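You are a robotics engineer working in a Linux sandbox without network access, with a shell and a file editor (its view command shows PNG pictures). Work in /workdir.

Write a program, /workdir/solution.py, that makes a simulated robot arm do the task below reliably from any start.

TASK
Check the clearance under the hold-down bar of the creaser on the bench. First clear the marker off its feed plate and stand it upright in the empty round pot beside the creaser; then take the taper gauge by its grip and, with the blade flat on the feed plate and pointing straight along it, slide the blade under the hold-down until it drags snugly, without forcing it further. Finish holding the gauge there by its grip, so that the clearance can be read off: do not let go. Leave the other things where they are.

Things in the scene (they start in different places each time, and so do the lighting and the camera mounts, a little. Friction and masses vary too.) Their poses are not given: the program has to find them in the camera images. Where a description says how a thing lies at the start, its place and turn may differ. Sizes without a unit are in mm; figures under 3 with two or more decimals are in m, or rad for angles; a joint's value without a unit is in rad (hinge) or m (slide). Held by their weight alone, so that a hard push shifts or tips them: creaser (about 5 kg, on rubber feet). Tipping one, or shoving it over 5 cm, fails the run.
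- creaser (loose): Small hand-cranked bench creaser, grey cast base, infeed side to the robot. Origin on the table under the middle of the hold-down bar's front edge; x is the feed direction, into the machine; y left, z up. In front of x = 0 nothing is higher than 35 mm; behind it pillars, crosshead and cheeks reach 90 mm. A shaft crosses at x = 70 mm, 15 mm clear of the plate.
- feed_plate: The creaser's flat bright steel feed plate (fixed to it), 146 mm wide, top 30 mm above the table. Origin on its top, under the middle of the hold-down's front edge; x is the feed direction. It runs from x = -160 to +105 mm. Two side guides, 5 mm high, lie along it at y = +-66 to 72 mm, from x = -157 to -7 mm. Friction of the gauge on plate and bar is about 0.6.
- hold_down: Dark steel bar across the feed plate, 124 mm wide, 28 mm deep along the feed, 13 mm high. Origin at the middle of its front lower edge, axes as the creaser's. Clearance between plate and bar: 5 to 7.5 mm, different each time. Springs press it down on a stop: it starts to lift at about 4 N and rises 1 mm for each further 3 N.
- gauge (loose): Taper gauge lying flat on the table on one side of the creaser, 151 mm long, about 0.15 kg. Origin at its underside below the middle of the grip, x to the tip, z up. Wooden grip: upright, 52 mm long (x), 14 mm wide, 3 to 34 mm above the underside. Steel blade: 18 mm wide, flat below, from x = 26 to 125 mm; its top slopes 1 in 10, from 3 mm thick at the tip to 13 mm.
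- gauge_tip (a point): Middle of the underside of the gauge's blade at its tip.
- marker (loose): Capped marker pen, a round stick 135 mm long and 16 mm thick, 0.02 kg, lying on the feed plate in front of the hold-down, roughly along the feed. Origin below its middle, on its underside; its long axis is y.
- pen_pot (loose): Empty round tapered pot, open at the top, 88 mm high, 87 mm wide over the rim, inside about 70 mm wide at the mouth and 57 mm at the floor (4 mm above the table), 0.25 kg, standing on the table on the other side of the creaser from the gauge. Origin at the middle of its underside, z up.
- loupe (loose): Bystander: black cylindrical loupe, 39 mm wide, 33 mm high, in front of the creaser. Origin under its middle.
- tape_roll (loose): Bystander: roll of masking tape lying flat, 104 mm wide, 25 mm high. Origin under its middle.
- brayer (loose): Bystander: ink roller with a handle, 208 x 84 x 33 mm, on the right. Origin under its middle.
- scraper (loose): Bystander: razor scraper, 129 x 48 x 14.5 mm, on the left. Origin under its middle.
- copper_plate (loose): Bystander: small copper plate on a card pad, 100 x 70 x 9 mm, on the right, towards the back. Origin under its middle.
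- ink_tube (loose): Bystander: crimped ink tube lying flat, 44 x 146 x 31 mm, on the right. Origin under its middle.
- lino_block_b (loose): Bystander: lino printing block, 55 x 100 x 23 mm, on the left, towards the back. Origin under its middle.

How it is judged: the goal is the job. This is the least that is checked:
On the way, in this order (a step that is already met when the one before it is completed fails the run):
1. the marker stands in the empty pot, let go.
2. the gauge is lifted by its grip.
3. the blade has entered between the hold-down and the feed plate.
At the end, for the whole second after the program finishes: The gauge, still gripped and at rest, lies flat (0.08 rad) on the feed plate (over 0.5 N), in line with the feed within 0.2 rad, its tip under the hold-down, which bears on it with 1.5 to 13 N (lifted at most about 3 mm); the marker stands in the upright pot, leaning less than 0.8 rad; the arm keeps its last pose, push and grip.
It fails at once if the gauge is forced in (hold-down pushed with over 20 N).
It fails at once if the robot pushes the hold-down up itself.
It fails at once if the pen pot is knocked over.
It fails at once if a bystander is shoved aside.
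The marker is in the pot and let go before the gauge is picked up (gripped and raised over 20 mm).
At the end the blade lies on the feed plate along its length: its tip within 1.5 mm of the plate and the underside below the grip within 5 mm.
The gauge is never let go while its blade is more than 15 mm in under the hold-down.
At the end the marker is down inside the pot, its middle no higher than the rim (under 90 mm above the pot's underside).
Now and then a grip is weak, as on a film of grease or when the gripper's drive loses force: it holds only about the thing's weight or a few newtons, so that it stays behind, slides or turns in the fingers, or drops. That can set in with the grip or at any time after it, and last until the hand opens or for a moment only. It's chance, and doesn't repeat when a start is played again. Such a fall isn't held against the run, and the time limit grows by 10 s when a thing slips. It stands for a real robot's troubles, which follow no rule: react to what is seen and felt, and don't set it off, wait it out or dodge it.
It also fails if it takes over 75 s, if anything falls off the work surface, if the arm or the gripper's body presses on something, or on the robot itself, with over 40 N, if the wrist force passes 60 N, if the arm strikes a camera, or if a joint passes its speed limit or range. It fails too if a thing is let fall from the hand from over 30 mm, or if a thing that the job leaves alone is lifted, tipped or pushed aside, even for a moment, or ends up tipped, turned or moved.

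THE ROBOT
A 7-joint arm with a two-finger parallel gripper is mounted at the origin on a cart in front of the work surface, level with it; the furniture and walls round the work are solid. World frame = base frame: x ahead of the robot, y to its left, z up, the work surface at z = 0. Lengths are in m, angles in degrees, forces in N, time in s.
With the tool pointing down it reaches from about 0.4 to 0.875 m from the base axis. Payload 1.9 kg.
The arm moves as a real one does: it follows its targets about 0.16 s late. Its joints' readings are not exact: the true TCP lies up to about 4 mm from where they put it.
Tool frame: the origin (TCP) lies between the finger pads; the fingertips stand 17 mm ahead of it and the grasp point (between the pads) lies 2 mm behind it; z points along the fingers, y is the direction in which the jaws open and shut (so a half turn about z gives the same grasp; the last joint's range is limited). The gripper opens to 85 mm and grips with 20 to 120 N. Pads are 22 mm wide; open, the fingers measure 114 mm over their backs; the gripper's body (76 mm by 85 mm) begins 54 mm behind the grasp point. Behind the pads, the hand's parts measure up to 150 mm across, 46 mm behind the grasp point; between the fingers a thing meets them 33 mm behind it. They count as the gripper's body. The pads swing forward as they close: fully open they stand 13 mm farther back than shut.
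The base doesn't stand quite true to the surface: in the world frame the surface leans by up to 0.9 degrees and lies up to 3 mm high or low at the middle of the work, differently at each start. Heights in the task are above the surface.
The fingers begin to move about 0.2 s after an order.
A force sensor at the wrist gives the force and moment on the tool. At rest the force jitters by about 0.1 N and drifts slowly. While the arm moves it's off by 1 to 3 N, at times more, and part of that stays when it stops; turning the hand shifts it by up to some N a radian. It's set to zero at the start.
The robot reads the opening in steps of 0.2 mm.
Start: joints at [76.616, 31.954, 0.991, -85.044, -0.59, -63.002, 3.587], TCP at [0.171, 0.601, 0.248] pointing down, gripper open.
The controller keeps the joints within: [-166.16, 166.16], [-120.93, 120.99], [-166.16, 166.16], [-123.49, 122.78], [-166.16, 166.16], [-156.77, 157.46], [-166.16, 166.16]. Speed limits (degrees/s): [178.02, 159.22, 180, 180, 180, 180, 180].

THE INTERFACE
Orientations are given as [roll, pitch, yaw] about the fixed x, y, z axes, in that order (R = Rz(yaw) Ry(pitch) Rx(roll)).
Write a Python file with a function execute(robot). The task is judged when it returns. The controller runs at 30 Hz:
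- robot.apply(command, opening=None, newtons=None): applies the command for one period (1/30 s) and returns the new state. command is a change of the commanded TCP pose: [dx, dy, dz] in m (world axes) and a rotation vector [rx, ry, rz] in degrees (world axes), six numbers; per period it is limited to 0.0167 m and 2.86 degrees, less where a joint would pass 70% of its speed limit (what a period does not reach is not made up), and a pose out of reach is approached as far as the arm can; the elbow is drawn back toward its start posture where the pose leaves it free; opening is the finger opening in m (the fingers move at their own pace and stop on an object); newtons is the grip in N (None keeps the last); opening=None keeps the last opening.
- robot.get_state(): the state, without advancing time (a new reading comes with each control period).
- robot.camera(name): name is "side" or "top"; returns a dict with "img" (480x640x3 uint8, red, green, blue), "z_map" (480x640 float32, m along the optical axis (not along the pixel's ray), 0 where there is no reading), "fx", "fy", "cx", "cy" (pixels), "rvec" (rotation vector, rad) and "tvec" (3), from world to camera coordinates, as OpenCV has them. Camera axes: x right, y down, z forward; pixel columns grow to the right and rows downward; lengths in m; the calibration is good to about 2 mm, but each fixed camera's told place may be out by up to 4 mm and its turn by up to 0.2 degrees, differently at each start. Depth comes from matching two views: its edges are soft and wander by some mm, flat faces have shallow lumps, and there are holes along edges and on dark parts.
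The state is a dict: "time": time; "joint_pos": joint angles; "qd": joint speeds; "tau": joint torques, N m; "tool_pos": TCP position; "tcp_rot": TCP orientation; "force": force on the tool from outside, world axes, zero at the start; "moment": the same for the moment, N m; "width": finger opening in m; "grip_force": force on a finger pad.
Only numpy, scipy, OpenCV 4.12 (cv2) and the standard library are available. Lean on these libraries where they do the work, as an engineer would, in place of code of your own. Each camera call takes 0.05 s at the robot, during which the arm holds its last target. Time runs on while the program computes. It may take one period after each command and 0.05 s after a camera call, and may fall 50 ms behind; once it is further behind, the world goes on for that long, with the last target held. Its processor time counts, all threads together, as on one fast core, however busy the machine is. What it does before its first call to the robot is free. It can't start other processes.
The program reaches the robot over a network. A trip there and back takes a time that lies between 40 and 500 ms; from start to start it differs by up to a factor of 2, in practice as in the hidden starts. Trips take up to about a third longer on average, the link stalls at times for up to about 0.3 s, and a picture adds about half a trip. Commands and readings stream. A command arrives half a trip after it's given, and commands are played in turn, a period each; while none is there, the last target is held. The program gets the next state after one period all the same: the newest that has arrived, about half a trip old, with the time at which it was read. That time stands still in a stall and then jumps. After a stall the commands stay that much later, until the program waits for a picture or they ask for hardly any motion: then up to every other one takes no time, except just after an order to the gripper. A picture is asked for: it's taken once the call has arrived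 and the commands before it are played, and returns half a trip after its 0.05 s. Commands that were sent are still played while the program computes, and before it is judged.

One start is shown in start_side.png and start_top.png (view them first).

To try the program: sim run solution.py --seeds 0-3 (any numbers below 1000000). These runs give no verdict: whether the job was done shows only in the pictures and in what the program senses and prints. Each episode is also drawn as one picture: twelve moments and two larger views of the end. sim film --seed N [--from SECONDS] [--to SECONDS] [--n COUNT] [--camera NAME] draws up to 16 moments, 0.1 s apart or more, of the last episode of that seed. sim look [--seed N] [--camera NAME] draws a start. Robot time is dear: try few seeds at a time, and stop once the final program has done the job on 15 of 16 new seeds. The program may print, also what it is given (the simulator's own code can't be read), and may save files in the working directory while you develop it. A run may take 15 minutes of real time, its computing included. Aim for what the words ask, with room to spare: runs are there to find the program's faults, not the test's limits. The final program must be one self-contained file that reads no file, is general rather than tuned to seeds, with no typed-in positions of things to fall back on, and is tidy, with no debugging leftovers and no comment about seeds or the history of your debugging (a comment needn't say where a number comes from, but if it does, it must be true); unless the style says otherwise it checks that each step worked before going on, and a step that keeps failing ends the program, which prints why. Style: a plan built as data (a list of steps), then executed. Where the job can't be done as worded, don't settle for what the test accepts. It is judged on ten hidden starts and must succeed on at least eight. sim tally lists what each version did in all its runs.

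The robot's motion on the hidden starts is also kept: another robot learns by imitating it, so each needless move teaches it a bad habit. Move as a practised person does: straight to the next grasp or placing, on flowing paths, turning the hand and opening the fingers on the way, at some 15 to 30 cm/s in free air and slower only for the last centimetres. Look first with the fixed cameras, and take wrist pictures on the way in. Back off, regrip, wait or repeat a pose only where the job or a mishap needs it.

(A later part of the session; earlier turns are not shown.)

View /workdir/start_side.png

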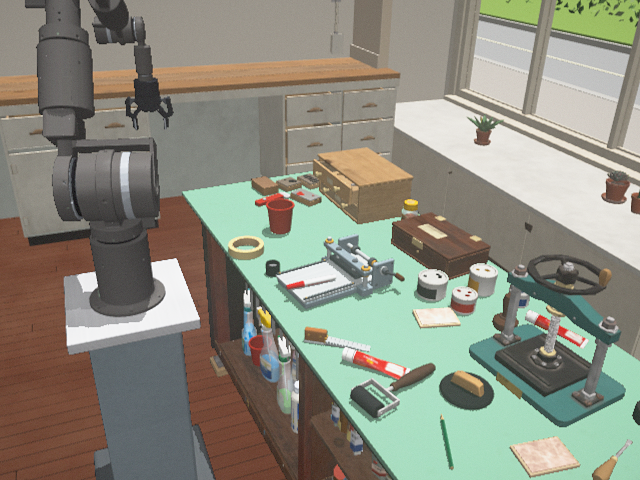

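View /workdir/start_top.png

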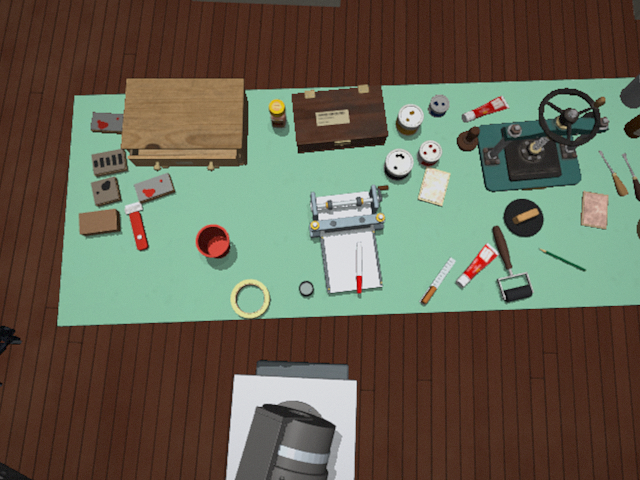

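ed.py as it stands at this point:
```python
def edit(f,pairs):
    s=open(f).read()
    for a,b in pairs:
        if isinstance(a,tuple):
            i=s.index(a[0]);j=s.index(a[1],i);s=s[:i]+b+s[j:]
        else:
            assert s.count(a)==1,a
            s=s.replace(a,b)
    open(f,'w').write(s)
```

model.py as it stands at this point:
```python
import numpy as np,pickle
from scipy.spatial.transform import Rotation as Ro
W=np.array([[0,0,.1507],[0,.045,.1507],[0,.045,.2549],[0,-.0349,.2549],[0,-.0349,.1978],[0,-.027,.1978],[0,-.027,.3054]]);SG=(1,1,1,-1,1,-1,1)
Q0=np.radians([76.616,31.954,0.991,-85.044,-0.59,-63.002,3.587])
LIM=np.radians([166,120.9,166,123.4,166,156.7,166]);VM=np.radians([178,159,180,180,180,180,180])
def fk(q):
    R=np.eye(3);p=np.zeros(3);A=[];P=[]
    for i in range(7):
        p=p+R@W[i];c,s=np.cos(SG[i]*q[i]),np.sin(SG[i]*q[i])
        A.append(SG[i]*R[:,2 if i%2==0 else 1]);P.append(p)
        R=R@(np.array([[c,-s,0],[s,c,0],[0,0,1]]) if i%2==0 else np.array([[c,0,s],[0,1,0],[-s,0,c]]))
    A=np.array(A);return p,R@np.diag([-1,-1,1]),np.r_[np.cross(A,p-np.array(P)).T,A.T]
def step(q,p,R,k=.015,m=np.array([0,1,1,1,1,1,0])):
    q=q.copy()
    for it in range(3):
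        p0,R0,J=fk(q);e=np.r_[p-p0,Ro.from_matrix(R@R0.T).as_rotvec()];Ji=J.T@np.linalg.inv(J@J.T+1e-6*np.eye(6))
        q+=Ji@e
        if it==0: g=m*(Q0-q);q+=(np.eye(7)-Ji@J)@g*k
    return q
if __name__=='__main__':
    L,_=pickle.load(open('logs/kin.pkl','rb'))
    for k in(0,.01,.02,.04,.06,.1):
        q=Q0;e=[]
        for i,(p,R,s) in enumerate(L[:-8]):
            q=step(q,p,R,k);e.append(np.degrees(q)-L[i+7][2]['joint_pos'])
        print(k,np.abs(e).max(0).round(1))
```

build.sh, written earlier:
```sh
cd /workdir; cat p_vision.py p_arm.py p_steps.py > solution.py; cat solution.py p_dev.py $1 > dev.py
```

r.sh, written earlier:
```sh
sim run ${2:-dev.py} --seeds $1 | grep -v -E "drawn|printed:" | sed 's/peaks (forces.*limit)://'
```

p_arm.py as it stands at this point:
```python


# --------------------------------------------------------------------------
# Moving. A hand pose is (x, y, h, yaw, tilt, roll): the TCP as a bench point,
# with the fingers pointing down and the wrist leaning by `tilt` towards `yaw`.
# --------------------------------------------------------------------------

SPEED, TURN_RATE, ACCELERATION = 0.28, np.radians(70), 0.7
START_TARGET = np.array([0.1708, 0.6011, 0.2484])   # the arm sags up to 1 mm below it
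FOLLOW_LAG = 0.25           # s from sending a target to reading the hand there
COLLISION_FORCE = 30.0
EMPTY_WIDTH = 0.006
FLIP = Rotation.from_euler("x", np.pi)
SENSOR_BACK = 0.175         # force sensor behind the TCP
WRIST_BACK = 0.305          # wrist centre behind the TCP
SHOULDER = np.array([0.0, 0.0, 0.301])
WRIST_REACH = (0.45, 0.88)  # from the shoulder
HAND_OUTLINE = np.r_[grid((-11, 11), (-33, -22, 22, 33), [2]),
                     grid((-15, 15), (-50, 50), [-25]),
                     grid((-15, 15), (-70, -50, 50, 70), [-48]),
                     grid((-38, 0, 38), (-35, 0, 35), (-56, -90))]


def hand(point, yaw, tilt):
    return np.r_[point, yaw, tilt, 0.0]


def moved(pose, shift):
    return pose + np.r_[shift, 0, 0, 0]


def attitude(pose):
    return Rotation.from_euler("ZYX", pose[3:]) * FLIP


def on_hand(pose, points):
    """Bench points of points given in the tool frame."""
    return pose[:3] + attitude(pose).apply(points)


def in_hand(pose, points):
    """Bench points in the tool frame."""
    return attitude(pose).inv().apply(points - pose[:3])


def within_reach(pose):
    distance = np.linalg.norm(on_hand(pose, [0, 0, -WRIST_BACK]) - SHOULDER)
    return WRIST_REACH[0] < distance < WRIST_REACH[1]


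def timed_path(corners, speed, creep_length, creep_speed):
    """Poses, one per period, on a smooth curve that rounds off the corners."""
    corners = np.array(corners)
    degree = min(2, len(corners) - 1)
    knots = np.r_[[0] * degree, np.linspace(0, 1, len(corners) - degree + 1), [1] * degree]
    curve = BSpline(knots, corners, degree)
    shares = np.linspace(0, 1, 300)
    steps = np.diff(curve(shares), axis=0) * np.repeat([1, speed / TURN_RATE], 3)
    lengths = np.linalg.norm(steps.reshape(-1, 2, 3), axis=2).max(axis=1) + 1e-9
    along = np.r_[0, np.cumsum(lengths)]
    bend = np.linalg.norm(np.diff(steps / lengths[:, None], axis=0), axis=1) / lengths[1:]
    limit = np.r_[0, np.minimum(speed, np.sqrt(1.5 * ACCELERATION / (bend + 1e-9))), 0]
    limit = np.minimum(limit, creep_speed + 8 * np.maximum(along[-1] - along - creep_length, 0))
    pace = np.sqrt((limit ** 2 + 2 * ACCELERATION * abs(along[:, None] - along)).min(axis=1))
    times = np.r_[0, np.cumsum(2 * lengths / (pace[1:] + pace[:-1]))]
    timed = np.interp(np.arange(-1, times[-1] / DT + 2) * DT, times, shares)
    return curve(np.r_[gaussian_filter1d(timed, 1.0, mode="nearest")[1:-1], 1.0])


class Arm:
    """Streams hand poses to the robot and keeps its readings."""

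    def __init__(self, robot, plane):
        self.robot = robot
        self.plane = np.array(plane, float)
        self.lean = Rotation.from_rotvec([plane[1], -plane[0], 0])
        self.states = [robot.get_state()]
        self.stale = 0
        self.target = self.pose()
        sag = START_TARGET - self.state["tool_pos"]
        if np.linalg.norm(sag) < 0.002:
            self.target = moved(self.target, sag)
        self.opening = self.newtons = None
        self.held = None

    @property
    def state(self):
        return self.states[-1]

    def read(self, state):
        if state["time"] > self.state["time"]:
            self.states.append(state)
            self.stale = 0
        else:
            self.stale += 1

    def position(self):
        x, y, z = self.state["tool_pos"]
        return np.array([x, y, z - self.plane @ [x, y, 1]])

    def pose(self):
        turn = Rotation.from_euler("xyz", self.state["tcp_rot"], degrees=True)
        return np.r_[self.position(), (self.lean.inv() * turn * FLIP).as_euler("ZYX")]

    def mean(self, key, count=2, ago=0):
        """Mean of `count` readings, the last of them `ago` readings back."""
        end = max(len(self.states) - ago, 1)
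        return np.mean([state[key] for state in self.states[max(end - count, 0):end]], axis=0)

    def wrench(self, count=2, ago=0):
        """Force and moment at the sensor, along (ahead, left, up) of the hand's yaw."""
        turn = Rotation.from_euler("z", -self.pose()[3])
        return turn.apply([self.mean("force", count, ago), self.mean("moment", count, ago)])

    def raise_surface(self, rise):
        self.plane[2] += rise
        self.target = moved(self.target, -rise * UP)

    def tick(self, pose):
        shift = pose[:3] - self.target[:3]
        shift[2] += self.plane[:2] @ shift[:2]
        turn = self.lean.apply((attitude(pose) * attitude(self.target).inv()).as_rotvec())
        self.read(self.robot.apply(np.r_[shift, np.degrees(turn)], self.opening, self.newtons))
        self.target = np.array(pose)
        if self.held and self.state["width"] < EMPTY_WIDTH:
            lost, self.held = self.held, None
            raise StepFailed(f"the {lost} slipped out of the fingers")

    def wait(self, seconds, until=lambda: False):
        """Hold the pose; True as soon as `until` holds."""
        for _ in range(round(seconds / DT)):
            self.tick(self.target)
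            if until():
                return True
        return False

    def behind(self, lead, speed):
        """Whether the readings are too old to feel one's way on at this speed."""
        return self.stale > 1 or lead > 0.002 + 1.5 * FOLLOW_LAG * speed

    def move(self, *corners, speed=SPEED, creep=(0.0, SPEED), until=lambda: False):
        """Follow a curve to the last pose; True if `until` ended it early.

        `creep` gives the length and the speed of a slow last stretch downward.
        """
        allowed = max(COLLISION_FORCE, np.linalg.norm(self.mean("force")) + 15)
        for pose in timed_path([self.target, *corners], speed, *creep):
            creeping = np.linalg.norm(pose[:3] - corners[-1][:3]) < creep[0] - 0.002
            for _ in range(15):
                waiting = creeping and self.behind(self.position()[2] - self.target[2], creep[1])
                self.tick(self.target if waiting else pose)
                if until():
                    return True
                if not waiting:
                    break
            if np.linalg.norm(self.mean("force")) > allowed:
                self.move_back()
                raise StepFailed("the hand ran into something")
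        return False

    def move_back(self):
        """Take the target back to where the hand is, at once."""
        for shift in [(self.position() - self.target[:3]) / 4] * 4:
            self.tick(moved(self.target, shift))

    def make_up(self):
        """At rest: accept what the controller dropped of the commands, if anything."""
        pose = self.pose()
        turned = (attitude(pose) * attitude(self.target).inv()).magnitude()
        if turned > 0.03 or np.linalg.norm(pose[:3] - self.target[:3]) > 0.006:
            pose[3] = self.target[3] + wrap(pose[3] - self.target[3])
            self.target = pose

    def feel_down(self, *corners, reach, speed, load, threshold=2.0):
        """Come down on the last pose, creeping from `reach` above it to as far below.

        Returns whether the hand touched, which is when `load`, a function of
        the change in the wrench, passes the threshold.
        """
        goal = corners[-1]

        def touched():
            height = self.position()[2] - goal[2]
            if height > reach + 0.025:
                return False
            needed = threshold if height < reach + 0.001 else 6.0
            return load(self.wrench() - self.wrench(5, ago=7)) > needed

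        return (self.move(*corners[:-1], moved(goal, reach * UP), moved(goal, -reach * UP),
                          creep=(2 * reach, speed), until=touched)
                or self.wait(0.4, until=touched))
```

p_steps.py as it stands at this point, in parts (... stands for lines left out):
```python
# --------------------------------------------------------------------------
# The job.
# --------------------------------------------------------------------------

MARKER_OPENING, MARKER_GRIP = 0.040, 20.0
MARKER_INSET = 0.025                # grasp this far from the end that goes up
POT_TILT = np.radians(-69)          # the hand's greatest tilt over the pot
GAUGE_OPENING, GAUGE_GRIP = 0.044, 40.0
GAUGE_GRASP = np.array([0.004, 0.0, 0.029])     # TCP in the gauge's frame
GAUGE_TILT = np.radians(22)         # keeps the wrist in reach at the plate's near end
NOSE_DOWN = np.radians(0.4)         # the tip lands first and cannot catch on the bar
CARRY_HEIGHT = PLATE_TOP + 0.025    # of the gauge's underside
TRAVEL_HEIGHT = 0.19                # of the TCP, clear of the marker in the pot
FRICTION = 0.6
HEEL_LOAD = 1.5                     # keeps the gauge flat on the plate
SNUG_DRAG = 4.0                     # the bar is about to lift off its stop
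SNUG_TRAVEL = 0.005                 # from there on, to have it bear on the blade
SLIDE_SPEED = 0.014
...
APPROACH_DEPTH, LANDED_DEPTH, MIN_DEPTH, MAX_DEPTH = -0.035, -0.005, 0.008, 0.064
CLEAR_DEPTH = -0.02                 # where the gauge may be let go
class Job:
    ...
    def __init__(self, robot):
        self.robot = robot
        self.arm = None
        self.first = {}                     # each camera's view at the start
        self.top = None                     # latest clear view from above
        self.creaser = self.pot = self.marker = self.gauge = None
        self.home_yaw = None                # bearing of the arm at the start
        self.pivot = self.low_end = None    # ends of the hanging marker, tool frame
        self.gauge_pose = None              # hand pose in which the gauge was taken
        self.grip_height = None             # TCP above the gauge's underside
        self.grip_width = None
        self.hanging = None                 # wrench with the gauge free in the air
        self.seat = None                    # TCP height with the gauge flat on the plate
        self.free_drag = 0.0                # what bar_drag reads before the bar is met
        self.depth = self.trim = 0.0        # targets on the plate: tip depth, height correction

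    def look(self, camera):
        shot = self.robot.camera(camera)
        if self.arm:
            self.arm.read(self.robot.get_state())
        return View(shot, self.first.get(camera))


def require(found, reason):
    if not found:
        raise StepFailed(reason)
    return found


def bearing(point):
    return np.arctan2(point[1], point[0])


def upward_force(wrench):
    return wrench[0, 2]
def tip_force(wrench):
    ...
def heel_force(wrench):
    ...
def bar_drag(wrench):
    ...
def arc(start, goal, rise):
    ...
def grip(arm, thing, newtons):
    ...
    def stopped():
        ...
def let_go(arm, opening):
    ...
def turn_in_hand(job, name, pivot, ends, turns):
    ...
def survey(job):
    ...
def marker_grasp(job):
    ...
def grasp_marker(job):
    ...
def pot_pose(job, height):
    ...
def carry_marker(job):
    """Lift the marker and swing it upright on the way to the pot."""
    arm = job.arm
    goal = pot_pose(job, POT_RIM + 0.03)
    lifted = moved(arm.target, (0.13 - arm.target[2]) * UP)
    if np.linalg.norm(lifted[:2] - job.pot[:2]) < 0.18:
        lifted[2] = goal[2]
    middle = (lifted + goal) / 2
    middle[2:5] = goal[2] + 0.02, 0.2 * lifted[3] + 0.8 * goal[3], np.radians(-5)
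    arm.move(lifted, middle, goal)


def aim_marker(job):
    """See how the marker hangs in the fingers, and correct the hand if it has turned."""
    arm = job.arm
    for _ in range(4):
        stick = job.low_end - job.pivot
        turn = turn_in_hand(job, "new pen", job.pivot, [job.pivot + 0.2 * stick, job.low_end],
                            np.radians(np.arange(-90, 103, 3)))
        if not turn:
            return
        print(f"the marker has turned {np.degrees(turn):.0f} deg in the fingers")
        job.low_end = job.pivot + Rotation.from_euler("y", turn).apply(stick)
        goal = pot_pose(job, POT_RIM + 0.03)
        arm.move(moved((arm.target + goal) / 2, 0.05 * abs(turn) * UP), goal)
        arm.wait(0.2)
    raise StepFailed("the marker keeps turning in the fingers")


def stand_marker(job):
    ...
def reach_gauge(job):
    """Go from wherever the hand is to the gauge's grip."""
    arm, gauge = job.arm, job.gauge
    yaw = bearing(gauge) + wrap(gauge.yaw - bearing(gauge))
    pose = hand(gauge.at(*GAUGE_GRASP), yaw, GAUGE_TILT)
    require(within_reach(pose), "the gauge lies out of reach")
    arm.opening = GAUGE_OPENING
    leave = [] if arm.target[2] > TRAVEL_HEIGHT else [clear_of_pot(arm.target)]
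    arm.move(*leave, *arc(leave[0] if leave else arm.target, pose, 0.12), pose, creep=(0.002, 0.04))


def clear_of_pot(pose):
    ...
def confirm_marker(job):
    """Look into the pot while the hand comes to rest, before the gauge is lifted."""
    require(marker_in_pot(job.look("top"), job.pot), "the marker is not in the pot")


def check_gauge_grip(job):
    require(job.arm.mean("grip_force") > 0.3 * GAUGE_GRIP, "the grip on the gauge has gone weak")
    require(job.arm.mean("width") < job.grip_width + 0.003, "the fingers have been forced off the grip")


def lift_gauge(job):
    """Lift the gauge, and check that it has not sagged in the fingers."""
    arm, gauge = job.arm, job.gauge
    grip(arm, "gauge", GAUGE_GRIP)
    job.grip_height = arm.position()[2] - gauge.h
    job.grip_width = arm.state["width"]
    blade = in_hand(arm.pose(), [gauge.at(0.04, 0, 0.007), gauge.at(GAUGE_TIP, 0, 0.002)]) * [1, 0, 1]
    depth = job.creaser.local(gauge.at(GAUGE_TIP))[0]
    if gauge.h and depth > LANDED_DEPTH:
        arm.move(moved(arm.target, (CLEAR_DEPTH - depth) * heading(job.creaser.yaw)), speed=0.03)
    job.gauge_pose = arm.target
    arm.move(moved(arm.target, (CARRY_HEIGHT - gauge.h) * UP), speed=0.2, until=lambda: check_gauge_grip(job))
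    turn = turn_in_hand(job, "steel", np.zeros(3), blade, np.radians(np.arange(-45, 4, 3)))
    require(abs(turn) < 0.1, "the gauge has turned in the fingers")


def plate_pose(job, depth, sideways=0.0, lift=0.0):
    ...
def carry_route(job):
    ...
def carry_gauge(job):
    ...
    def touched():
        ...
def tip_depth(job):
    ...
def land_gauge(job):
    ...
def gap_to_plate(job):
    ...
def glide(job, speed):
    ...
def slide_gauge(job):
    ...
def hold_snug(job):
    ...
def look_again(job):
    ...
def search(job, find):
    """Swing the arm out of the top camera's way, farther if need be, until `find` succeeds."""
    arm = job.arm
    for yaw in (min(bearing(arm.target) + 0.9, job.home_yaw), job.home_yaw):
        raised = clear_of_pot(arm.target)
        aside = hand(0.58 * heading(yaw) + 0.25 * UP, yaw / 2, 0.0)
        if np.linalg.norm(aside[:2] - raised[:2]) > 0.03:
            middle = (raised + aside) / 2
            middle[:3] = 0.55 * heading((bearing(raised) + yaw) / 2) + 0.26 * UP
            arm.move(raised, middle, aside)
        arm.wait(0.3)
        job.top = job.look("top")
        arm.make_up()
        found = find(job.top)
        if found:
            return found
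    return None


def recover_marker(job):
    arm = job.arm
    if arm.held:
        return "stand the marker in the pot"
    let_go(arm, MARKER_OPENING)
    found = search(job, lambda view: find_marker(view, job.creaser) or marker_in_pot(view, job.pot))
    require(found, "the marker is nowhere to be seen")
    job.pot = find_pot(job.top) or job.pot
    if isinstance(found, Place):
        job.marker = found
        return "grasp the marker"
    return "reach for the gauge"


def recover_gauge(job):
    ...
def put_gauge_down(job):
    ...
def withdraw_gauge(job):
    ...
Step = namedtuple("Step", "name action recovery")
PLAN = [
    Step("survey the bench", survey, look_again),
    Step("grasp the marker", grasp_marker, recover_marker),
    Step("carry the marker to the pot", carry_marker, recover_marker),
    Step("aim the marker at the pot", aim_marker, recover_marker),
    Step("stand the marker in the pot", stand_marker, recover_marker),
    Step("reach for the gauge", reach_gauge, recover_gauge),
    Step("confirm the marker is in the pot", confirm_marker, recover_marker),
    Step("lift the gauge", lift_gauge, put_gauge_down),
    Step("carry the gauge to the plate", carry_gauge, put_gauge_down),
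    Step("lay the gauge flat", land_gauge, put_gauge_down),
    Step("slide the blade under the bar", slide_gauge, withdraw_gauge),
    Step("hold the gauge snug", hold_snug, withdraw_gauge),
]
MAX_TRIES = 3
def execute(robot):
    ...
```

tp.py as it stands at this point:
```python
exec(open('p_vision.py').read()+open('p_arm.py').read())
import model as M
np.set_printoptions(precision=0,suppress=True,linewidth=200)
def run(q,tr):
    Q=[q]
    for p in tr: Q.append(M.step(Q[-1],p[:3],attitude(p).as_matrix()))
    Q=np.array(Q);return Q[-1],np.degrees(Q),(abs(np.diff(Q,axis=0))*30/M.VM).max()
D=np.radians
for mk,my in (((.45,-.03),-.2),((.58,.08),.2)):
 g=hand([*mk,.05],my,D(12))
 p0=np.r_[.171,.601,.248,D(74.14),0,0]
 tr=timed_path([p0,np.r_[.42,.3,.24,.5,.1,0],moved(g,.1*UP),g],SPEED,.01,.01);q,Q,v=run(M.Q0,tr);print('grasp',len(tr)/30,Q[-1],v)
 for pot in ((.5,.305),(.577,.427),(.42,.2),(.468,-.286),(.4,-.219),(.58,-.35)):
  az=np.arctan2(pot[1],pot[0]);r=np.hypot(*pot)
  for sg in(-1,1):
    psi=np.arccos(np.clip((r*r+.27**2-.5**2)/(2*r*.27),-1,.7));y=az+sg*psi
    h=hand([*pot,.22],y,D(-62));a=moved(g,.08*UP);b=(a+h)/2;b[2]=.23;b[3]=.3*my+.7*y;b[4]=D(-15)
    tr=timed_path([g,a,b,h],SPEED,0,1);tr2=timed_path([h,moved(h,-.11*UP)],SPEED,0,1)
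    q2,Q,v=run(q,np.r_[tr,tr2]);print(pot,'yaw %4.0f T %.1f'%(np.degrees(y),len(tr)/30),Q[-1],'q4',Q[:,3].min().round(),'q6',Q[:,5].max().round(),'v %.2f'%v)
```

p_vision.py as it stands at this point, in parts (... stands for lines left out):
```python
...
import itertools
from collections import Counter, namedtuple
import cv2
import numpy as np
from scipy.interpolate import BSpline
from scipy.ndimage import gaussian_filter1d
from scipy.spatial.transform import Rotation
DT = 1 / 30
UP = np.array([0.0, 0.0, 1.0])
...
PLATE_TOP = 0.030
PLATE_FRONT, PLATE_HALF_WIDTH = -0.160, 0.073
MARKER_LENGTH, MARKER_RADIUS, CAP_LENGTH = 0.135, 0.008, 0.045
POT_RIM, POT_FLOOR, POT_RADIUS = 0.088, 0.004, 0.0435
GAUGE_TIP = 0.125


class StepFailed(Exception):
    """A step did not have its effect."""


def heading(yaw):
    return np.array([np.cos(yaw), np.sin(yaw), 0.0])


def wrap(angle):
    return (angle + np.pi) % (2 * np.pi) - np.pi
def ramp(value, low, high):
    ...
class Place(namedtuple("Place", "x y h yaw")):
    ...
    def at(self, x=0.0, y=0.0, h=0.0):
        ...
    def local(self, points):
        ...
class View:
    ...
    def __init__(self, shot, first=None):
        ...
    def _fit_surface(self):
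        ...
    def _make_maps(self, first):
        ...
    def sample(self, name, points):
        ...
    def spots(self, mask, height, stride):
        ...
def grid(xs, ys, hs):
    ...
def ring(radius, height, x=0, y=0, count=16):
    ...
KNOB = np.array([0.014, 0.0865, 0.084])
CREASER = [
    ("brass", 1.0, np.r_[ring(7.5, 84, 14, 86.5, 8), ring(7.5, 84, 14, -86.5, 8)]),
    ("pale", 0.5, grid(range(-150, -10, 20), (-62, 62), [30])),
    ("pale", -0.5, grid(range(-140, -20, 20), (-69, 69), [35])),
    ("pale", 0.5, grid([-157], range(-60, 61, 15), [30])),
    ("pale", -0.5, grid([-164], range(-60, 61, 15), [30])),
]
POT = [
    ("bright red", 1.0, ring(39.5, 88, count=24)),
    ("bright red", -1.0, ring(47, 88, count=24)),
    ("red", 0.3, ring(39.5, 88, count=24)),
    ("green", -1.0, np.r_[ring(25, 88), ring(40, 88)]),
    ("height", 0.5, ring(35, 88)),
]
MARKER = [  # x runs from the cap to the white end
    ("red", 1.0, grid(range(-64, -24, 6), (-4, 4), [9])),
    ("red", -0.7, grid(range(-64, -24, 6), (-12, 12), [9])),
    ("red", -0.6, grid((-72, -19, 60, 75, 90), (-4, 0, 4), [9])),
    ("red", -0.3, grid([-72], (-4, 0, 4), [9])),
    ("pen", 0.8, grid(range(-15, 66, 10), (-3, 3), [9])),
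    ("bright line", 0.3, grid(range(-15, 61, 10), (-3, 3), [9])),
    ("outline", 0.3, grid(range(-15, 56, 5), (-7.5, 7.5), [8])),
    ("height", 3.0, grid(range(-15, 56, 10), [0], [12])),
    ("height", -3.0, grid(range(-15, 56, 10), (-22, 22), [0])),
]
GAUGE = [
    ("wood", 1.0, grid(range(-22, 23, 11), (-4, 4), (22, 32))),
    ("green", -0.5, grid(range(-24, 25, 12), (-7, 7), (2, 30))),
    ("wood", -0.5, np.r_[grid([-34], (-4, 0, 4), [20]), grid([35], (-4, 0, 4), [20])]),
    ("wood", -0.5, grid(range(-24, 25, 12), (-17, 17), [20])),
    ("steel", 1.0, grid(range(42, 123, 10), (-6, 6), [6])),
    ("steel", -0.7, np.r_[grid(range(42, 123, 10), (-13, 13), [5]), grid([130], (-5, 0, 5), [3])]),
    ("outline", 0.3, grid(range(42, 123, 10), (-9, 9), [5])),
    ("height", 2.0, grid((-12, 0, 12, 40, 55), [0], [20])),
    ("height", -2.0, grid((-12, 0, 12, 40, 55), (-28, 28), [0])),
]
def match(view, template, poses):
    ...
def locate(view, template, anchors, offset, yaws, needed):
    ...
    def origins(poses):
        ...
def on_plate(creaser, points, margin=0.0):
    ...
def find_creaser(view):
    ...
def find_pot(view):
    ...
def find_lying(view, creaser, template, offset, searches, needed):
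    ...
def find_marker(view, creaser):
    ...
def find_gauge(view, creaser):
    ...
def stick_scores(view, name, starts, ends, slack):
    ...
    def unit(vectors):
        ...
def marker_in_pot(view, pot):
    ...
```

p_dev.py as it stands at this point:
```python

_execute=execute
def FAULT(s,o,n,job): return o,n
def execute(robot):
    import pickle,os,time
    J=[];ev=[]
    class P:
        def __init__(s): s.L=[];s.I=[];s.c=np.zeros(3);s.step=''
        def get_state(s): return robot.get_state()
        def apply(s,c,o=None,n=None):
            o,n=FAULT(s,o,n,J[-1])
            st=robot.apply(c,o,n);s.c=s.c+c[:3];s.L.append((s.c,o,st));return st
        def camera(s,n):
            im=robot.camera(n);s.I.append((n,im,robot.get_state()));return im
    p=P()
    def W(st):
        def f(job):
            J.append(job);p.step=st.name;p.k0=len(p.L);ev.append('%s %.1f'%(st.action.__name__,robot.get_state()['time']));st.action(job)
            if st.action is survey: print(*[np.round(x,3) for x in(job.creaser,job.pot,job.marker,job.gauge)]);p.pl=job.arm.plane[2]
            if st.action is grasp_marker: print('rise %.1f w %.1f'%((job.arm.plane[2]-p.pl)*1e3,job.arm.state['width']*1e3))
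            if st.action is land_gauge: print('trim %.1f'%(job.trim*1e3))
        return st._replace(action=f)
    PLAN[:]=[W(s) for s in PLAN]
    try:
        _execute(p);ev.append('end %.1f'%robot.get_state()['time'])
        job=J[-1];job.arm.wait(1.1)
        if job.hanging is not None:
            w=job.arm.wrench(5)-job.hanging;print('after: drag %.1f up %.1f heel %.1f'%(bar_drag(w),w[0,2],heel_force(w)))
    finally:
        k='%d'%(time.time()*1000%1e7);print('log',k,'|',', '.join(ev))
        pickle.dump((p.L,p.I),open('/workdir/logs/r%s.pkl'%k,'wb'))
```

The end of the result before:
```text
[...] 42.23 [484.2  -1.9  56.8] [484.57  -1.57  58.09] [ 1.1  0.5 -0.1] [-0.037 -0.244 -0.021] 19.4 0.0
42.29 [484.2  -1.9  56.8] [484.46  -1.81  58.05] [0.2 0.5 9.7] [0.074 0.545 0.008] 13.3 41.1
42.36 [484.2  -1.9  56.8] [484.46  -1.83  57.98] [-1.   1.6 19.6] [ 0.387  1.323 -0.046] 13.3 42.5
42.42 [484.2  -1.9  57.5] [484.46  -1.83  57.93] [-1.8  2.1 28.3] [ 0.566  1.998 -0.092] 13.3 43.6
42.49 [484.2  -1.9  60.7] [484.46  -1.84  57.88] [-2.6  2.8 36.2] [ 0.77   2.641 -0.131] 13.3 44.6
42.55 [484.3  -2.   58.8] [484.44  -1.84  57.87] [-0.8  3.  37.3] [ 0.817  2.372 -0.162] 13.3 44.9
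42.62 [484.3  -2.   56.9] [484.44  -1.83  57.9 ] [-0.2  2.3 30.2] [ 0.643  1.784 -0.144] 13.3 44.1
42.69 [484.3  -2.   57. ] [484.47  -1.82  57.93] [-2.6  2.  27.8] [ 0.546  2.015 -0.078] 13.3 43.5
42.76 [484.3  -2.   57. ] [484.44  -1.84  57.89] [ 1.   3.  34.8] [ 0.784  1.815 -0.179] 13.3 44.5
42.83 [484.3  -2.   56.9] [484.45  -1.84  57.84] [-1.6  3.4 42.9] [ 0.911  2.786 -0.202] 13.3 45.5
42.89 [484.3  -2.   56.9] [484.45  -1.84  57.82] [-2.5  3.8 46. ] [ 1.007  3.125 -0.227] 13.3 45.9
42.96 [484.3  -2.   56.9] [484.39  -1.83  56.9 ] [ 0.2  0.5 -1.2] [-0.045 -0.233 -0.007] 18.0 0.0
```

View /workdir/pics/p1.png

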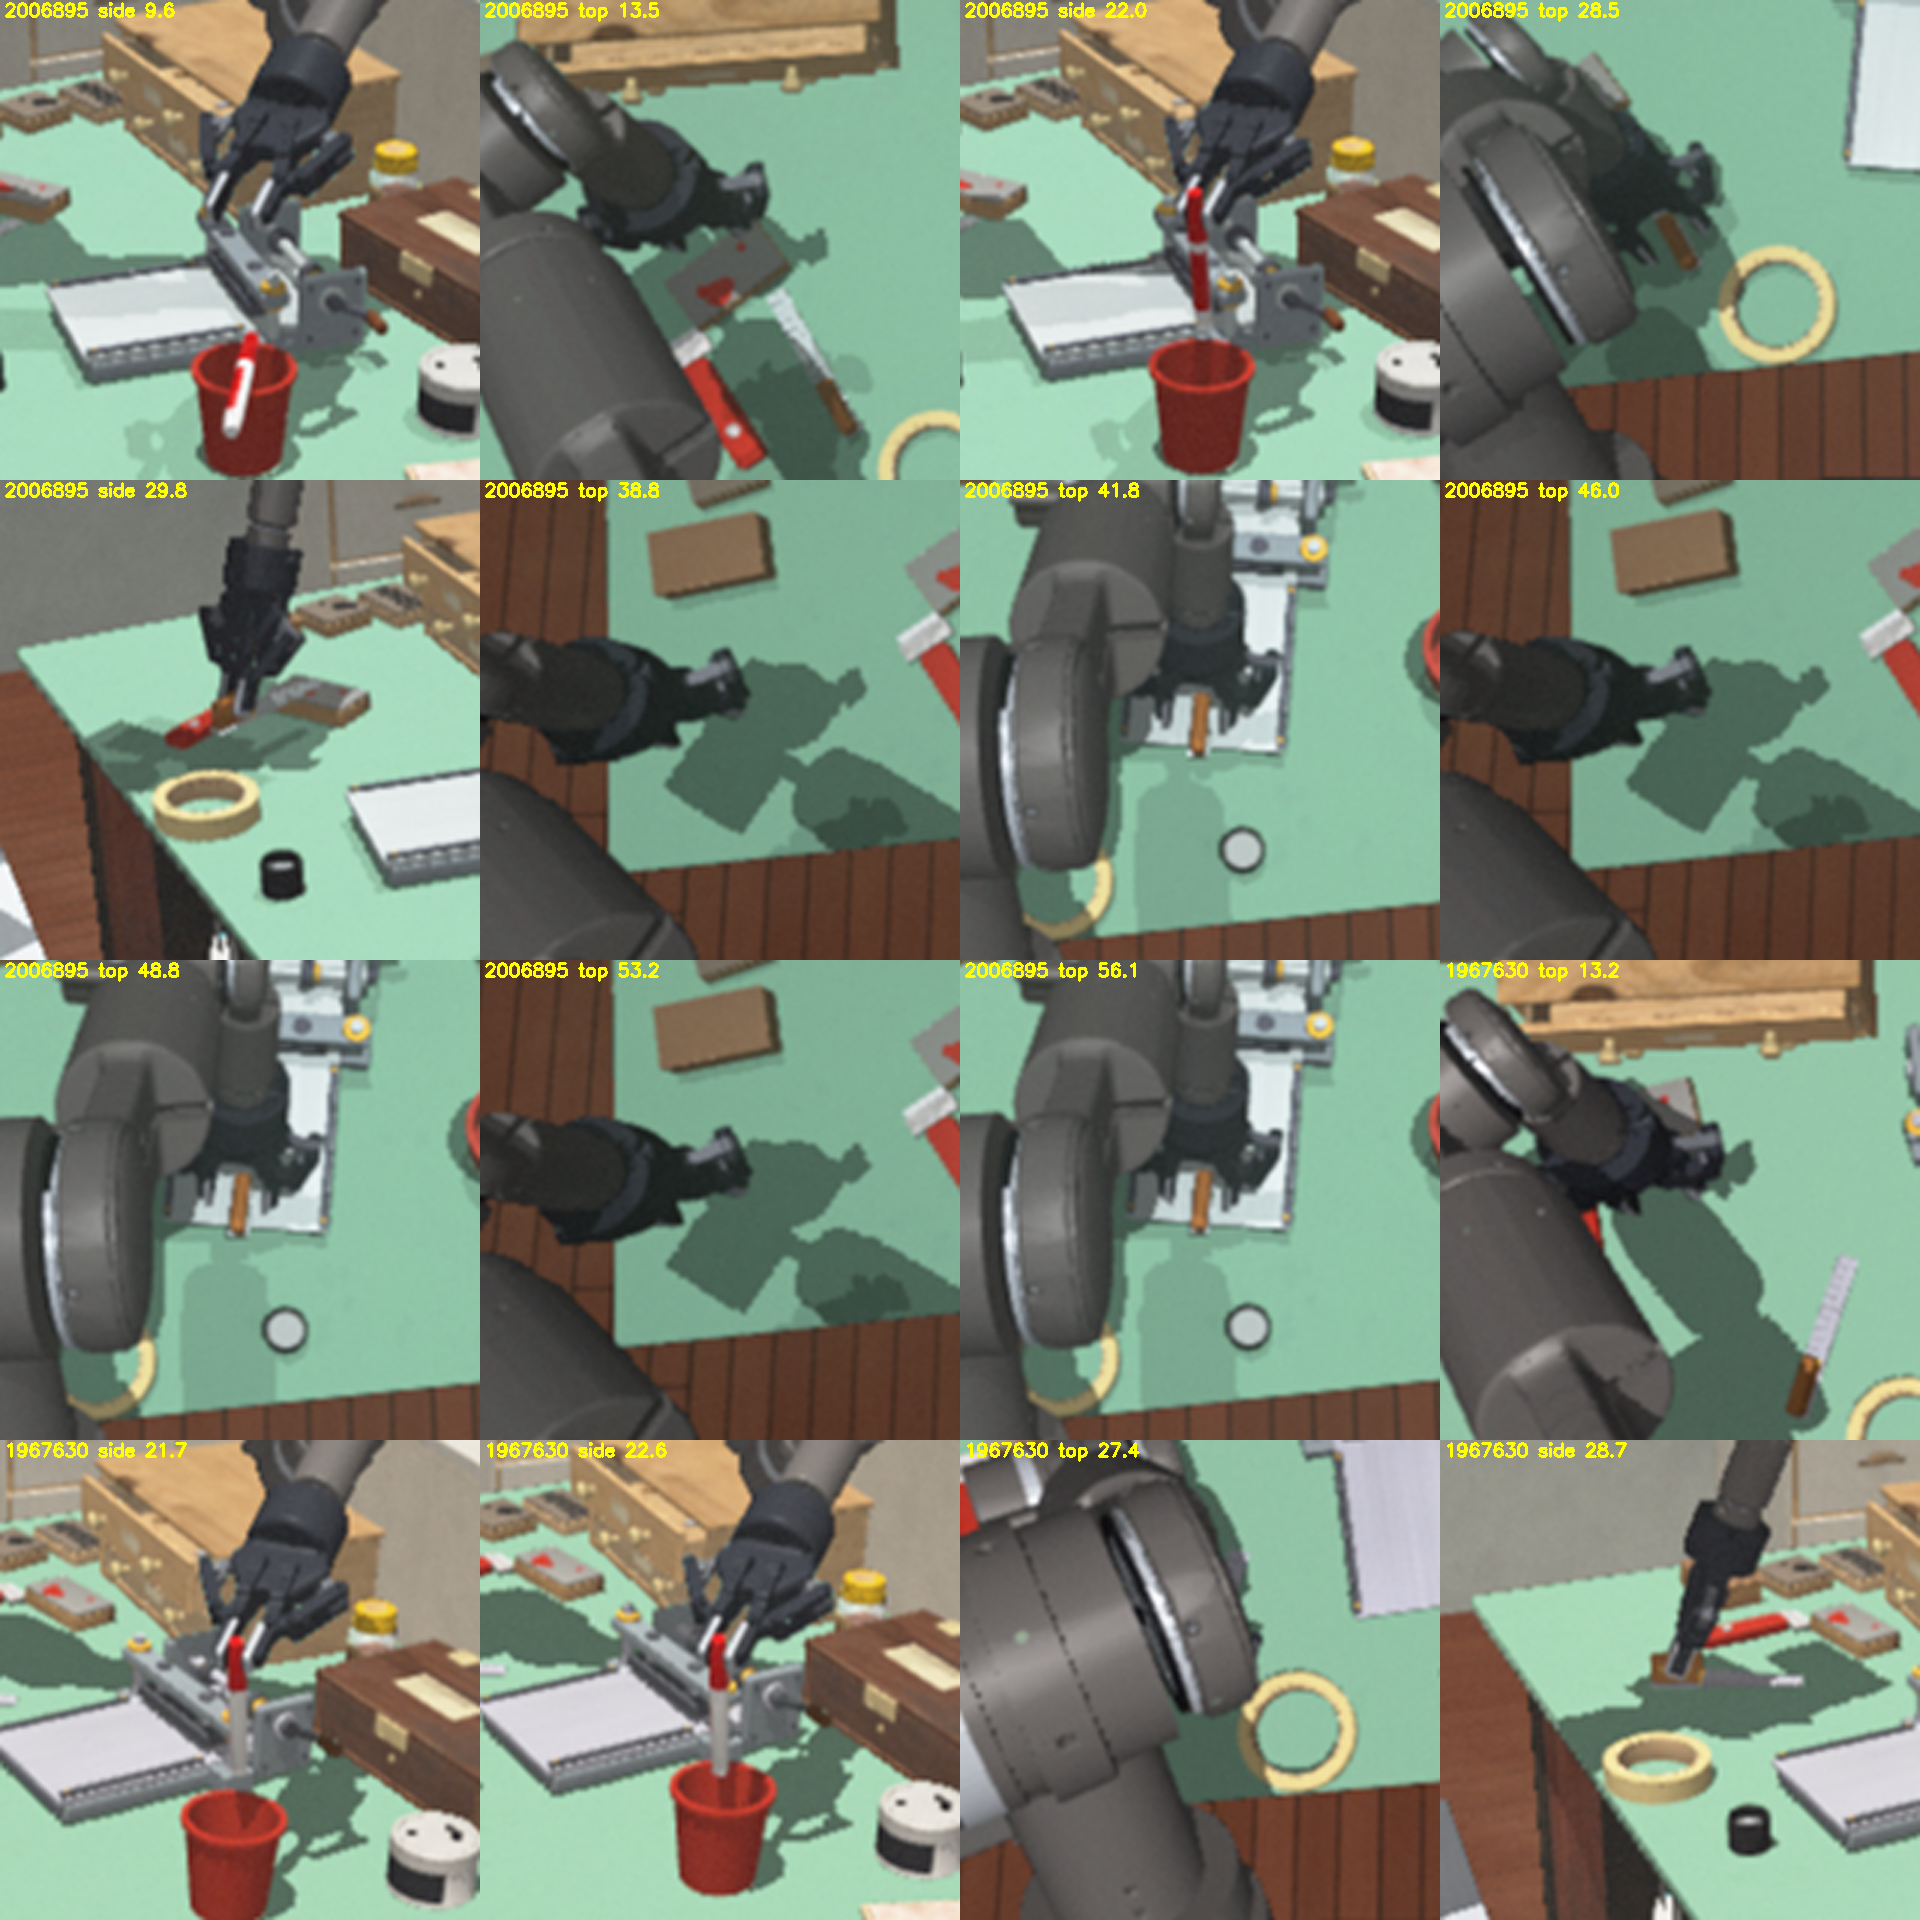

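```bash
cd /workdir; python3 - <<'E'
from ed import edit
edit('p_arm.py',[
(("        allowed = max(","    def feel_down"),'''        for pose in timed_path([self.target, *corners], speed, *creep):
            way = pose[:3] - self.target[:3]
            creeping = np.linalg.norm(pose[:3] - corners[-1][:3]) < creep[0] - 0.002
            for _ in range(15):
                waiting = creeping and self.behind(self.position()[2] - self.target[2], creep[1])
                self.tick(self.target if waiting else pose)
                if until():
                    return True
                if not waiting:
                    break
            force = self.mean("force")
            if np.linalg.norm(force) > COLLISION_FORCE and force @ way < 0:
                self.give_way()
                raise StepFailed("the hand ran into something")
        return False

    def give_way(self):
        """Take the target back at once to where the hand is, and off what it presses on."""
        relief = np.clip(0.0002 * self.mean("force"), -0.003, 0.003)
        for shift in [(self.position() + relief - self.target[:3]) / 4] * 4:
            self.tick(moved(self.target, shift))

    def arrive(self):
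        """Wait for the hand to reach its target, making up any commands the controller cut short."""
        def there():
            pose = self.pose()
            turned = (attitude(pose) * attitude(self.target).inv()).magnitude()
            return turned < 0.04 and np.linalg.norm(pose[:3] - self.target[:3]) < 0.008

        if there() or self.wait(1.0, until=there):
            return
        goal, self.target = self.target, self.pose()
        self.target[3] = goal[3] + wrap(self.target[3] - goal[3])
        self.move(goal, speed=SPEED / 2)
        require(self.wait(1.0, until=there), "the hand does not reach its target")

'''),
])
s=open('p_steps.py').read().replace('move_back','give_way');open('p_steps.py','w').write(s)
edit('p_steps.py',[
('''def require(found, reason):
    if not found:
        raise StepFailed(reason)
    return found


''',''),
("0.3 * GAUGE_GRIP","0.5 * GAUGE_GRIP"),
("[0.004, 0.0, 0.029]","[0.004, 0.0, 0.028]"),
("    arm.move(lifted, middle, goal)\n","    arm.move(lifted, middle, goal)\n    arm.arrive()\n"),
("        arm.wait(0.2)\n    raise","        arm.arrive()\n    raise"),
('''        arm.wait(0.3)
        job.top = job.look("top")
        arm.make_up()
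''','''        arm.arrive()
        job.top = job.look("top")
'''),
('''    grip(arm, "gauge", GAUGE_GRIP)
''','''    # The hand must not go on sinking once the fingers have hold.
    arm.opening, arm.newtons = 0.0, GAUGE_GRIP
    arm.wait(0.1)
    arm.tick(moved(arm.target, np.clip(arm.position()[2] - arm.target[2] + 0.0005, 0, 0.004) * UP))
    grip(arm, "gauge", GAUGE_GRIP)
'''),
('''    require(marker_in_pot(job.look("top"), job.pot), "the marker is not in the pot")
''','''    if job.marker_placed:
        job.arm.wait(0.2)
    else:
        job.marker_placed = require(marker_in_pot(job.look("top"), job.pot), "the marker is not in the pot")
'''),
("        self.gauge_pose = None ","        self.marker_placed = False\n        self.gauge_pose = None "),
('''        return "grasp the marker"
''','''        return "grasp the marker"
    job.marker_placed = True
'''),
])
edit('p_vision.py',[("def heading(",'''def require(found, reason):
    if not found:
        raise StepFailed(reason)
    return found


def heading(''')])
E
cat > mg.py <<'E'
from model import *
import glob,os,sys
np.set_printoptions(precision=1,suppress=True,linewidth=200)
p0=fk(Q0)[0]
for f in sorted(glob.glob('logs/r*.pkl'),key=os.path.getmtime)[-int(sys.argv[1]):]:
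    L,I=pickle.load(open(f,'rb'));Q=np.array([s['joint_pos'] for _,_,s in L]);P=np.array([s['tool_pos'] for _,_,s in L]);Wd=np.array([s['width'] for _,_,s in L]);F=np.array([s['force'] for _,_,s in L]);T=np.array([s['time'] for _,_,s in L])
    O=np.array([-1 if o is None else o for _,o,_ in L]);out=[]
    for k in np.nonzero((O[1:]==0)&(O[:-1]>0))[0]:
        j=k
        while P[j,2]<P[k,2]+(.03 if O[k]>.042 else .016):j-=1
        y=Ro.from_euler('xyz',L[k][2]['tcp_rot'],degrees=True).as_matrix()[:,1]
        m=k+np.argmax(np.linalg.norm(F[k:k+30],axis=1)>1.8)
        out.append('lat %.1f contactW %.0f Fgrip %.0f'%(abs((P[j:k]-P[k+8])@y).max()*1e3,Wd[m]*1e3,np.linalg.norm(F[k+6:k+35],axis=1).max()))
    m=np.linalg.norm(F,axis=1).argmax()
    print(f[5:-4],'q4 %.0f q6 %.0f q7 %.0f'%(Q[:,3].min(),Q[:,5].max(),abs(Q[:,6]).max()),out,'peak %.0f @%.1f'%(np.linalg.norm(F[m]),T[m]),'stalls',sum((np.diff(T)[1:]>.1)&(np.diff(T)[:-1]==0)))
E
python3 mg.py 12; sed 's/^PLANS=.*/PLANS=[("slide the blade under the bar",40,60,.0006)]/' f1.py > f2.py; sh build.sh f2.py; sh r.sh 13; sed 's/^PLANS=.*/PLANS=[("carry the marker to the pot",25,5,.0006),("lift the gauge",22,12,.0006)]/' f1.py > f2.py; sh build.sh f2.py; sh r.sh 11; sh r.sh 15-16;python3 mg.py 4
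```

```text
r1295647 q4 -116 q6 -34 q7 119 ['lat 1.0 contactW 40 Fgrip 5', 'lat 2.6 contactW 13 Fgrip 3'] peak 28 @25.7 stalls 1
r1371472 q4 -113 q6 -42 q7 137 ['lat 1.8 contactW 40 Fgrip 2', 'lat 5.5 contactW 13 Fgrip 33'] peak 34 @22.2 stalls 1
r1376918 q4 -111 q6 -44 q7 145 ['lat 1.4 contactW 40 Fgrip 2', 'lat 5.9 contactW 19 Fgrip 11'] peak 24 @5.7 stalls 2
r1382529 q4 -112 q6 -41 q7 128 ['lat 1.3 contactW 40 Fgrip 2', 'lat 0.8 contactW 32 Fgrip 3'] peak 25 @6.1 stalls 0
r1533411 q4 -113 q6 -42 q7 136 ['lat 1.6 contactW 40 Fgrip 2', 'lat 4.9 contactW 13 Fgrip 33'] peak 36 @22.1 stalls 1
r1617582 q4 -115 q6 -40 q7 144 ['lat 1.5 contactW 40 Fgrip 3', 'lat 0.5 contactW 18 Fgrip 4'] peak 25 @5.3 stalls 0
r1619855 q4 -113 q6 -41 q7 128 ['lat 1.3 contactW 40 Fgrip 3', 'lat 0.7 contactW 44 Fgrip 3'] peak 28 @5.9 stalls 0
r1623082 q4 -116 q6 -38 q7 137 ['lat 0.1 contactW 40 Fgrip 24', 'lat 1.1 contactW 21 Fgrip 5'] peak 24 @6.1 stalls 0
r1785989 q4 -120 q6 -31 q7 144 ['lat 1.9 contactW 40 Fgrip 2', 'lat 49.1 contactW 25 Fgrip 3', 'lat 1.7 contactW 40 Fgrip 2', 'lat 1.5 contactW 18 Fgrip 6', 'lat 179.0 contactW 16 Fgrip 3', 'lat 4.6 contactW 22 Fgrip 27'] peak 27 @34.0 stalls 1
r1839764 q4 -122 q6 -21 q7 138 ['lat 1.1 contactW 40 Fgrip 6', 'lat 44.7 contactW 20 Fgrip 2', 'lat 5.1 contactW 40 Fgrip 2', 'lat 2.8 contactW 13 Fgrip 9', 'lat 176.3 contactW 30 Fgrip 2', 'lat 5.0 contactW 13 Fgrip 49', 'lat 5.4 contactW 13 Fgrip 54', 'lat 4.1 contactW 13 Fgrip 54'] peak 54 @50.6 stalls 1
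seed 13: ran (40.27 s, 0.11 s of it while the program computed)
   {'wrist_N': 21.31, 'joint_speed': 0.52}
    [ 0.622 -0.017  0.    -0.094] [ 0.536 -0.239 -0.    -2.772] [ 0.521  0.01   0.03  -0.342] [0.404 0.219 0.    0.517]
    rise -3.3 w 12.5
    trim -0.6
    slide the blade under the bar: the grip on the gauge has gone weak
    trim -0.5
    the blade is about 46 mm under the bar and dragged with 7.4 N
    done: the gauge is held snug under the hold-down
    after: drag 3.7 up 10.2 heel 3.9
    log 2173549 | survey 0.0, grasp_marker 0.4, carry_marker 6.6, aim_marker 9.4, stand_marker 9.6, reach_gauge 11.2, confirm_marker 15.0, lift_gauge 15.2, carry_gauge 16.5, land_gauge 18.2, slide_gauge 19.8, reach_gauge 26.7, confirm_marker 29.3, lift_gauge 29.5, carry_gauge 30.7, land_gauge 31.3, slide_gauge 32.8, hold_snug 36.7, end 37.8
1 run
seed 11: ran (35.64 s, 0.32 s of it while the program computed)
   {'wrist_N': 15.26, 'joint_speed': 0.41}
    [ 0.536 -0.129  0.    -0.182] [ 0.438 -0.335  0.    -3.086] [ 0.439 -0.092  0.03  -0.363] [ 0.544  0.293  0.    -0.377]
    rise -0.6 w 12.7
    lift the gauge: the grip on the gauge has gone weak
    trim 0.0
    the blade is about 30 mm under the bar and dragged with 6.4 N
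    done: the gauge is held snug under the hold-down
    after: drag 6.4 up 6.0 heel -0.0
    log 2297282 | survey 0.0, grasp_marker 0.5, carry_marker 6.4, aim_marker 9.3, stand_marker 9.4, reach_gauge 11.4, confirm_marker 14.8, lift_gauge 15.0, reach_gauge 21.5, confirm_marker 24.2, lift_gauge 24.4, carry_gauge 25.7, land_gauge 27.9, slide_gauge 29.2, hold_snug 32.1, end 33.2
1 run
seed 15: ran (35.05 s, 0.28 s of it while the program computed)
   {'wrist_N': 18.06, 'joint_speed': 0.43}
    [ 0.583  0.063  0.    -0.181] [ 0.414 -0.334  0.    -1.704] [ 0.488  0.066  0.03  -0.265] [0.402 0.324 0.    0.112]
    rise -2.1 w 12.7
    lift the gauge: the grip on the gauge has gone weak
    trim 0.2
    the blade is about 48 mm under the bar and dragged with 7.3 N
    done: the gauge is held snug under the hold-down
    after: drag 5.6 up 9.5 heel 2.6
    log 2421665 | survey 0.0, grasp_marker 0.5, carry_marker 6.2, aim_marker 9.2, stand_marker 9.3, reach_gauge 10.9, confirm_marker 14.6, lift_gauge 14.7, reach_gauge 20.6, confirm_marker 22.8, lift_gauge 23.0, carry_gauge 24.3, land_gauge 25.9, slide_gauge 27.2, hold_snug 31.5, end 32.6
seed 16: ran (34.75 s, 0.38 s of it while the program computed)
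   {'wrist_N': 20.4, 'joint_speed': 0.42}
    [ 0.613  0.018  0.    -0.056] [ 0.52  -0.375  0.     0.007] [0.517 0.004 0.03  0.111] [0.344 0.369 0.    0.461]
    rise 0.7 w 12.5
    lift the gauge: the grip on the gauge has gone weak
    trim -1.8
    the blade is about 32 mm under the bar and dragged with 6.6 N
    done: the gauge is held snug under the hold-down
    after: drag 3.1 up 13.6 heel 7.1
    log 2414821 | survey 0.0, grasp_marker 0.5, carry_marker 5.8, aim_marker 9.2, stand_marker 9.4, reach_gauge 10.9, confirm_marker 14.9, lift_gauge 15.1, reach_gauge 20.8, confirm_marker 22.8, lift_gauge 23.0, carry_gauge 24.4, land_gauge 26.4, slide_gauge 28.3, hold_snug 31.2, end 32.3
2 run
r2173549 q4 -122 q6 -33 q7 140 ['lat 1.0 contactW 40 Fgrip 3', 'lat 1.0 contactW 13 Fgrip 9', 'lat 2.6 contactW 14 Fgrip 18'] peak 22 @22.0 stalls 2
r2297282 q4 -112 q6 -42 q7 141 ['lat 1.1 contactW 40 Fgrip 5', 'lat 107.2 contactW 13 Fgrip 3', 'lat 2.6 contactW 16 Fgrip 3', 'lat 3.0 contactW 14 Fgrip 3', 'lat 2.7 contactW 13 Fgrip 9'] peak 16 @18.2 stalls 0
r2414821 q4 -121 q6 -36 q7 135 ['lat 1.1 contactW 40 Fgrip 2', 'lat 104.8 contactW 13 Fgrip 3', 'lat 1.3 contactW 13 Fgrip 9', 'lat 1.7 contactW 14 Fgrip 2', 'lat 3.9 contactW 13 Fgrip 18'] peak 22 @5.3 stalls 0
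r2421665 q4 -119 q6 -38 q7 140 ['lat 1.0 contactW 40 Fgrip 4', 'lat 107.5 contactW 13 Fgrip 5', 'lat 1.7 contactW 13 Fgrip 4', 'lat 2.5 contactW 14 Fgrip 3', 'lat 5.9 contactW 14 Fgrip 19'] peak 19 @23.7 stalls 0
Traceback (most recent call last):
  File "/workdir/mg.py", line 13, in <module>
    out.append('lat %.1f contactW %.0f Fgrip %.0f'%(abs((P[j:k]-P[k+8])@y).max()*1e3,Wd[m]*1e3,np.linalg.norm(F[k+6:k+35],axis=1).max()))
                                                    ~~~~~~~~~~~~~~~~~~~~~~~~~~^^
ValueError: zero-size array to reduction operation maximum which has no identity
```

```bash
cd /workdir; python3 - <<'E'
from ed import edit
edit('p_steps.py',[("pose, creep=(0.002, 0.04))","pose, creep=(0.02, 0.07))"),("GAUGE_GRIP = 0.044","GAUGE_GRIP = 0.048")])
edit('p_dev.py',[("s.c=s.c+c[:3];","st=SPOOF(s,st);s.c=s.c+c[:3];"),("def FAULT","def SPOOF(s,st): return st\ndef FAULT")])
import pickle,numpy as np
for r in('2173549','2414821','2421665','1785989'):
    L,I=pickle.load(open('logs/r%s.pkl'%r,'rb'));s=min((s for _,_,s in L),key=lambda s:s['joint_pos'][3]);print(r,s['time'],s['joint_pos'].round(),s['tool_pos'].round(3),s['tcp_rot'].round())
E
sed 's/^PLANS=.*/PLANS=[("carry the marker to the pot",10,14,.0009),("lift the gauge",12,22,.0004)]/' f1.py > f2.py
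cat >> f2.py <<'E'
def SPOOF(s,st):
    return dict(st,grip_force=40.) if 'gauge' in s.step and .006<st['width']<.016 else st
E
sh build.sh f2.py; sh r.sh 17-19
```

```text
2173549 13.475 [  15.   18.    2. -122.  -19.  -34.   65.] [0.475 0.055 0.193] [179. -12. -33.]
2414821 13.375 [  23.   19.    2. -121.  -18.  -37.   75.] [0.453 0.112 0.192] [179. -11. -36.]
2421665 13.025 [  22.   20.   -1. -119.  -21.  -38.   89.] [0.472 0.074 0.193] [-180.  -14.  -52.]
1785989 22.725 [  22.   20.    3. -120.  -27.  -38.   91.] [0.479 0.099 0.196] [179. -16. -45.]
seed 17: ran (34.93 s, 0.3 s of it while the program computed)
   {'wrist_N': 28.7, 'joint_speed': 0.46}
    [ 0.647 -0.052  0.    -0.052] [ 0.523 -0.337  0.    -0.426] [ 0.546 -0.051  0.03  -0.007] [0.511 0.217 0.    0.223]
    rise -0.6 w 12.7
    lift the gauge: the grip on the gauge has gone weak
    trim -0.0
    the blade is about 37 mm under the bar and dragged with 6.8 N
    done: the gauge is held snug under the hold-down
    after: drag 4.2 up 11.3 heel 5.1
    log 2561803 | survey 0.0, grasp_marker 0.5, carry_marker 6.1, aim_marker 9.3, stand_marker 9.5, reach_gauge 11.4, confirm_marker 15.3, lift_gauge 15.6, reach_gauge 20.6, confirm_marker 23.5, lift_gauge 23.7, carry_gauge 25.1, land_gauge 26.7, slide_gauge 28.1, hold_snug 31.4, end 32.5
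seed 18: ran (38.28 s, 0.47 s of it while the program computed)
   {'wrist_N': 28.93, 'joint_speed': 0.44}
    [ 0.516 -0.102  0.    -0.167] [ 0.457 -0.327  0.     0.97 ] [ 0.43  -0.084  0.03  -0.132] [0.528 0.236 0.    0.014]
    rise -1.2 w 12.3
    lift the gauge: the grip on the gauge has gone weak
    lift the gauge: the gauge has turned in the fingers
    lift the gauge: the gauge has turned in the fingers
    giving up at 'lift the gauge': it failed 3 times
    log 2581383 | survey 0.0, grasp_marker 0.5, carry_marker 6.9, aim_marker 10.3, stand_marker 10.7, reach_gauge 12.2, confirm_marker 16.0, lift_gauge 16.1, reach_gauge 21.1, confirm_marker 24.0, lift_gauge 24.2, reach_gauge 31.3, confirm_marker 34.2, lift_gauge 34.4, end 35.8
seed 19: ran (31.38 s, 0.42 s of it while the program computed)
   {'wrist_N': 27.54, 'joint_speed': 0.39}
    [ 0.629  0.051  0.    -0.178] [ 0.521 -0.306  0.    -0.251] [ 0.531  0.077  0.03  -0.154] [ 0.468  0.287  0.    -0.447]
    rise 2.4 w 12.3
    lift the gauge: the grip on the gauge has gone weak
    trim -0.1
    the blade is about 24 mm under the bar and dragged with 6.6 N
    done: the gauge is held snug under the hold-down
    after: drag 3.6 up 4.5 heel 0.2
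    log 2562242 | survey 0.0, grasp_marker 0.5, carry_marker 5.3, aim_marker 8.3, stand_marker 8.5, reach_gauge 9.9, confirm_marker 13.4, lift_gauge 13.6, reach_gauge 18.4, confirm_marker 21.0, lift_gauge 21.2, carry_gauge 22.6, land_gauge 24.1, slide_gauge 25.5, hold_snug 27.9, end 28.9
3 run
```

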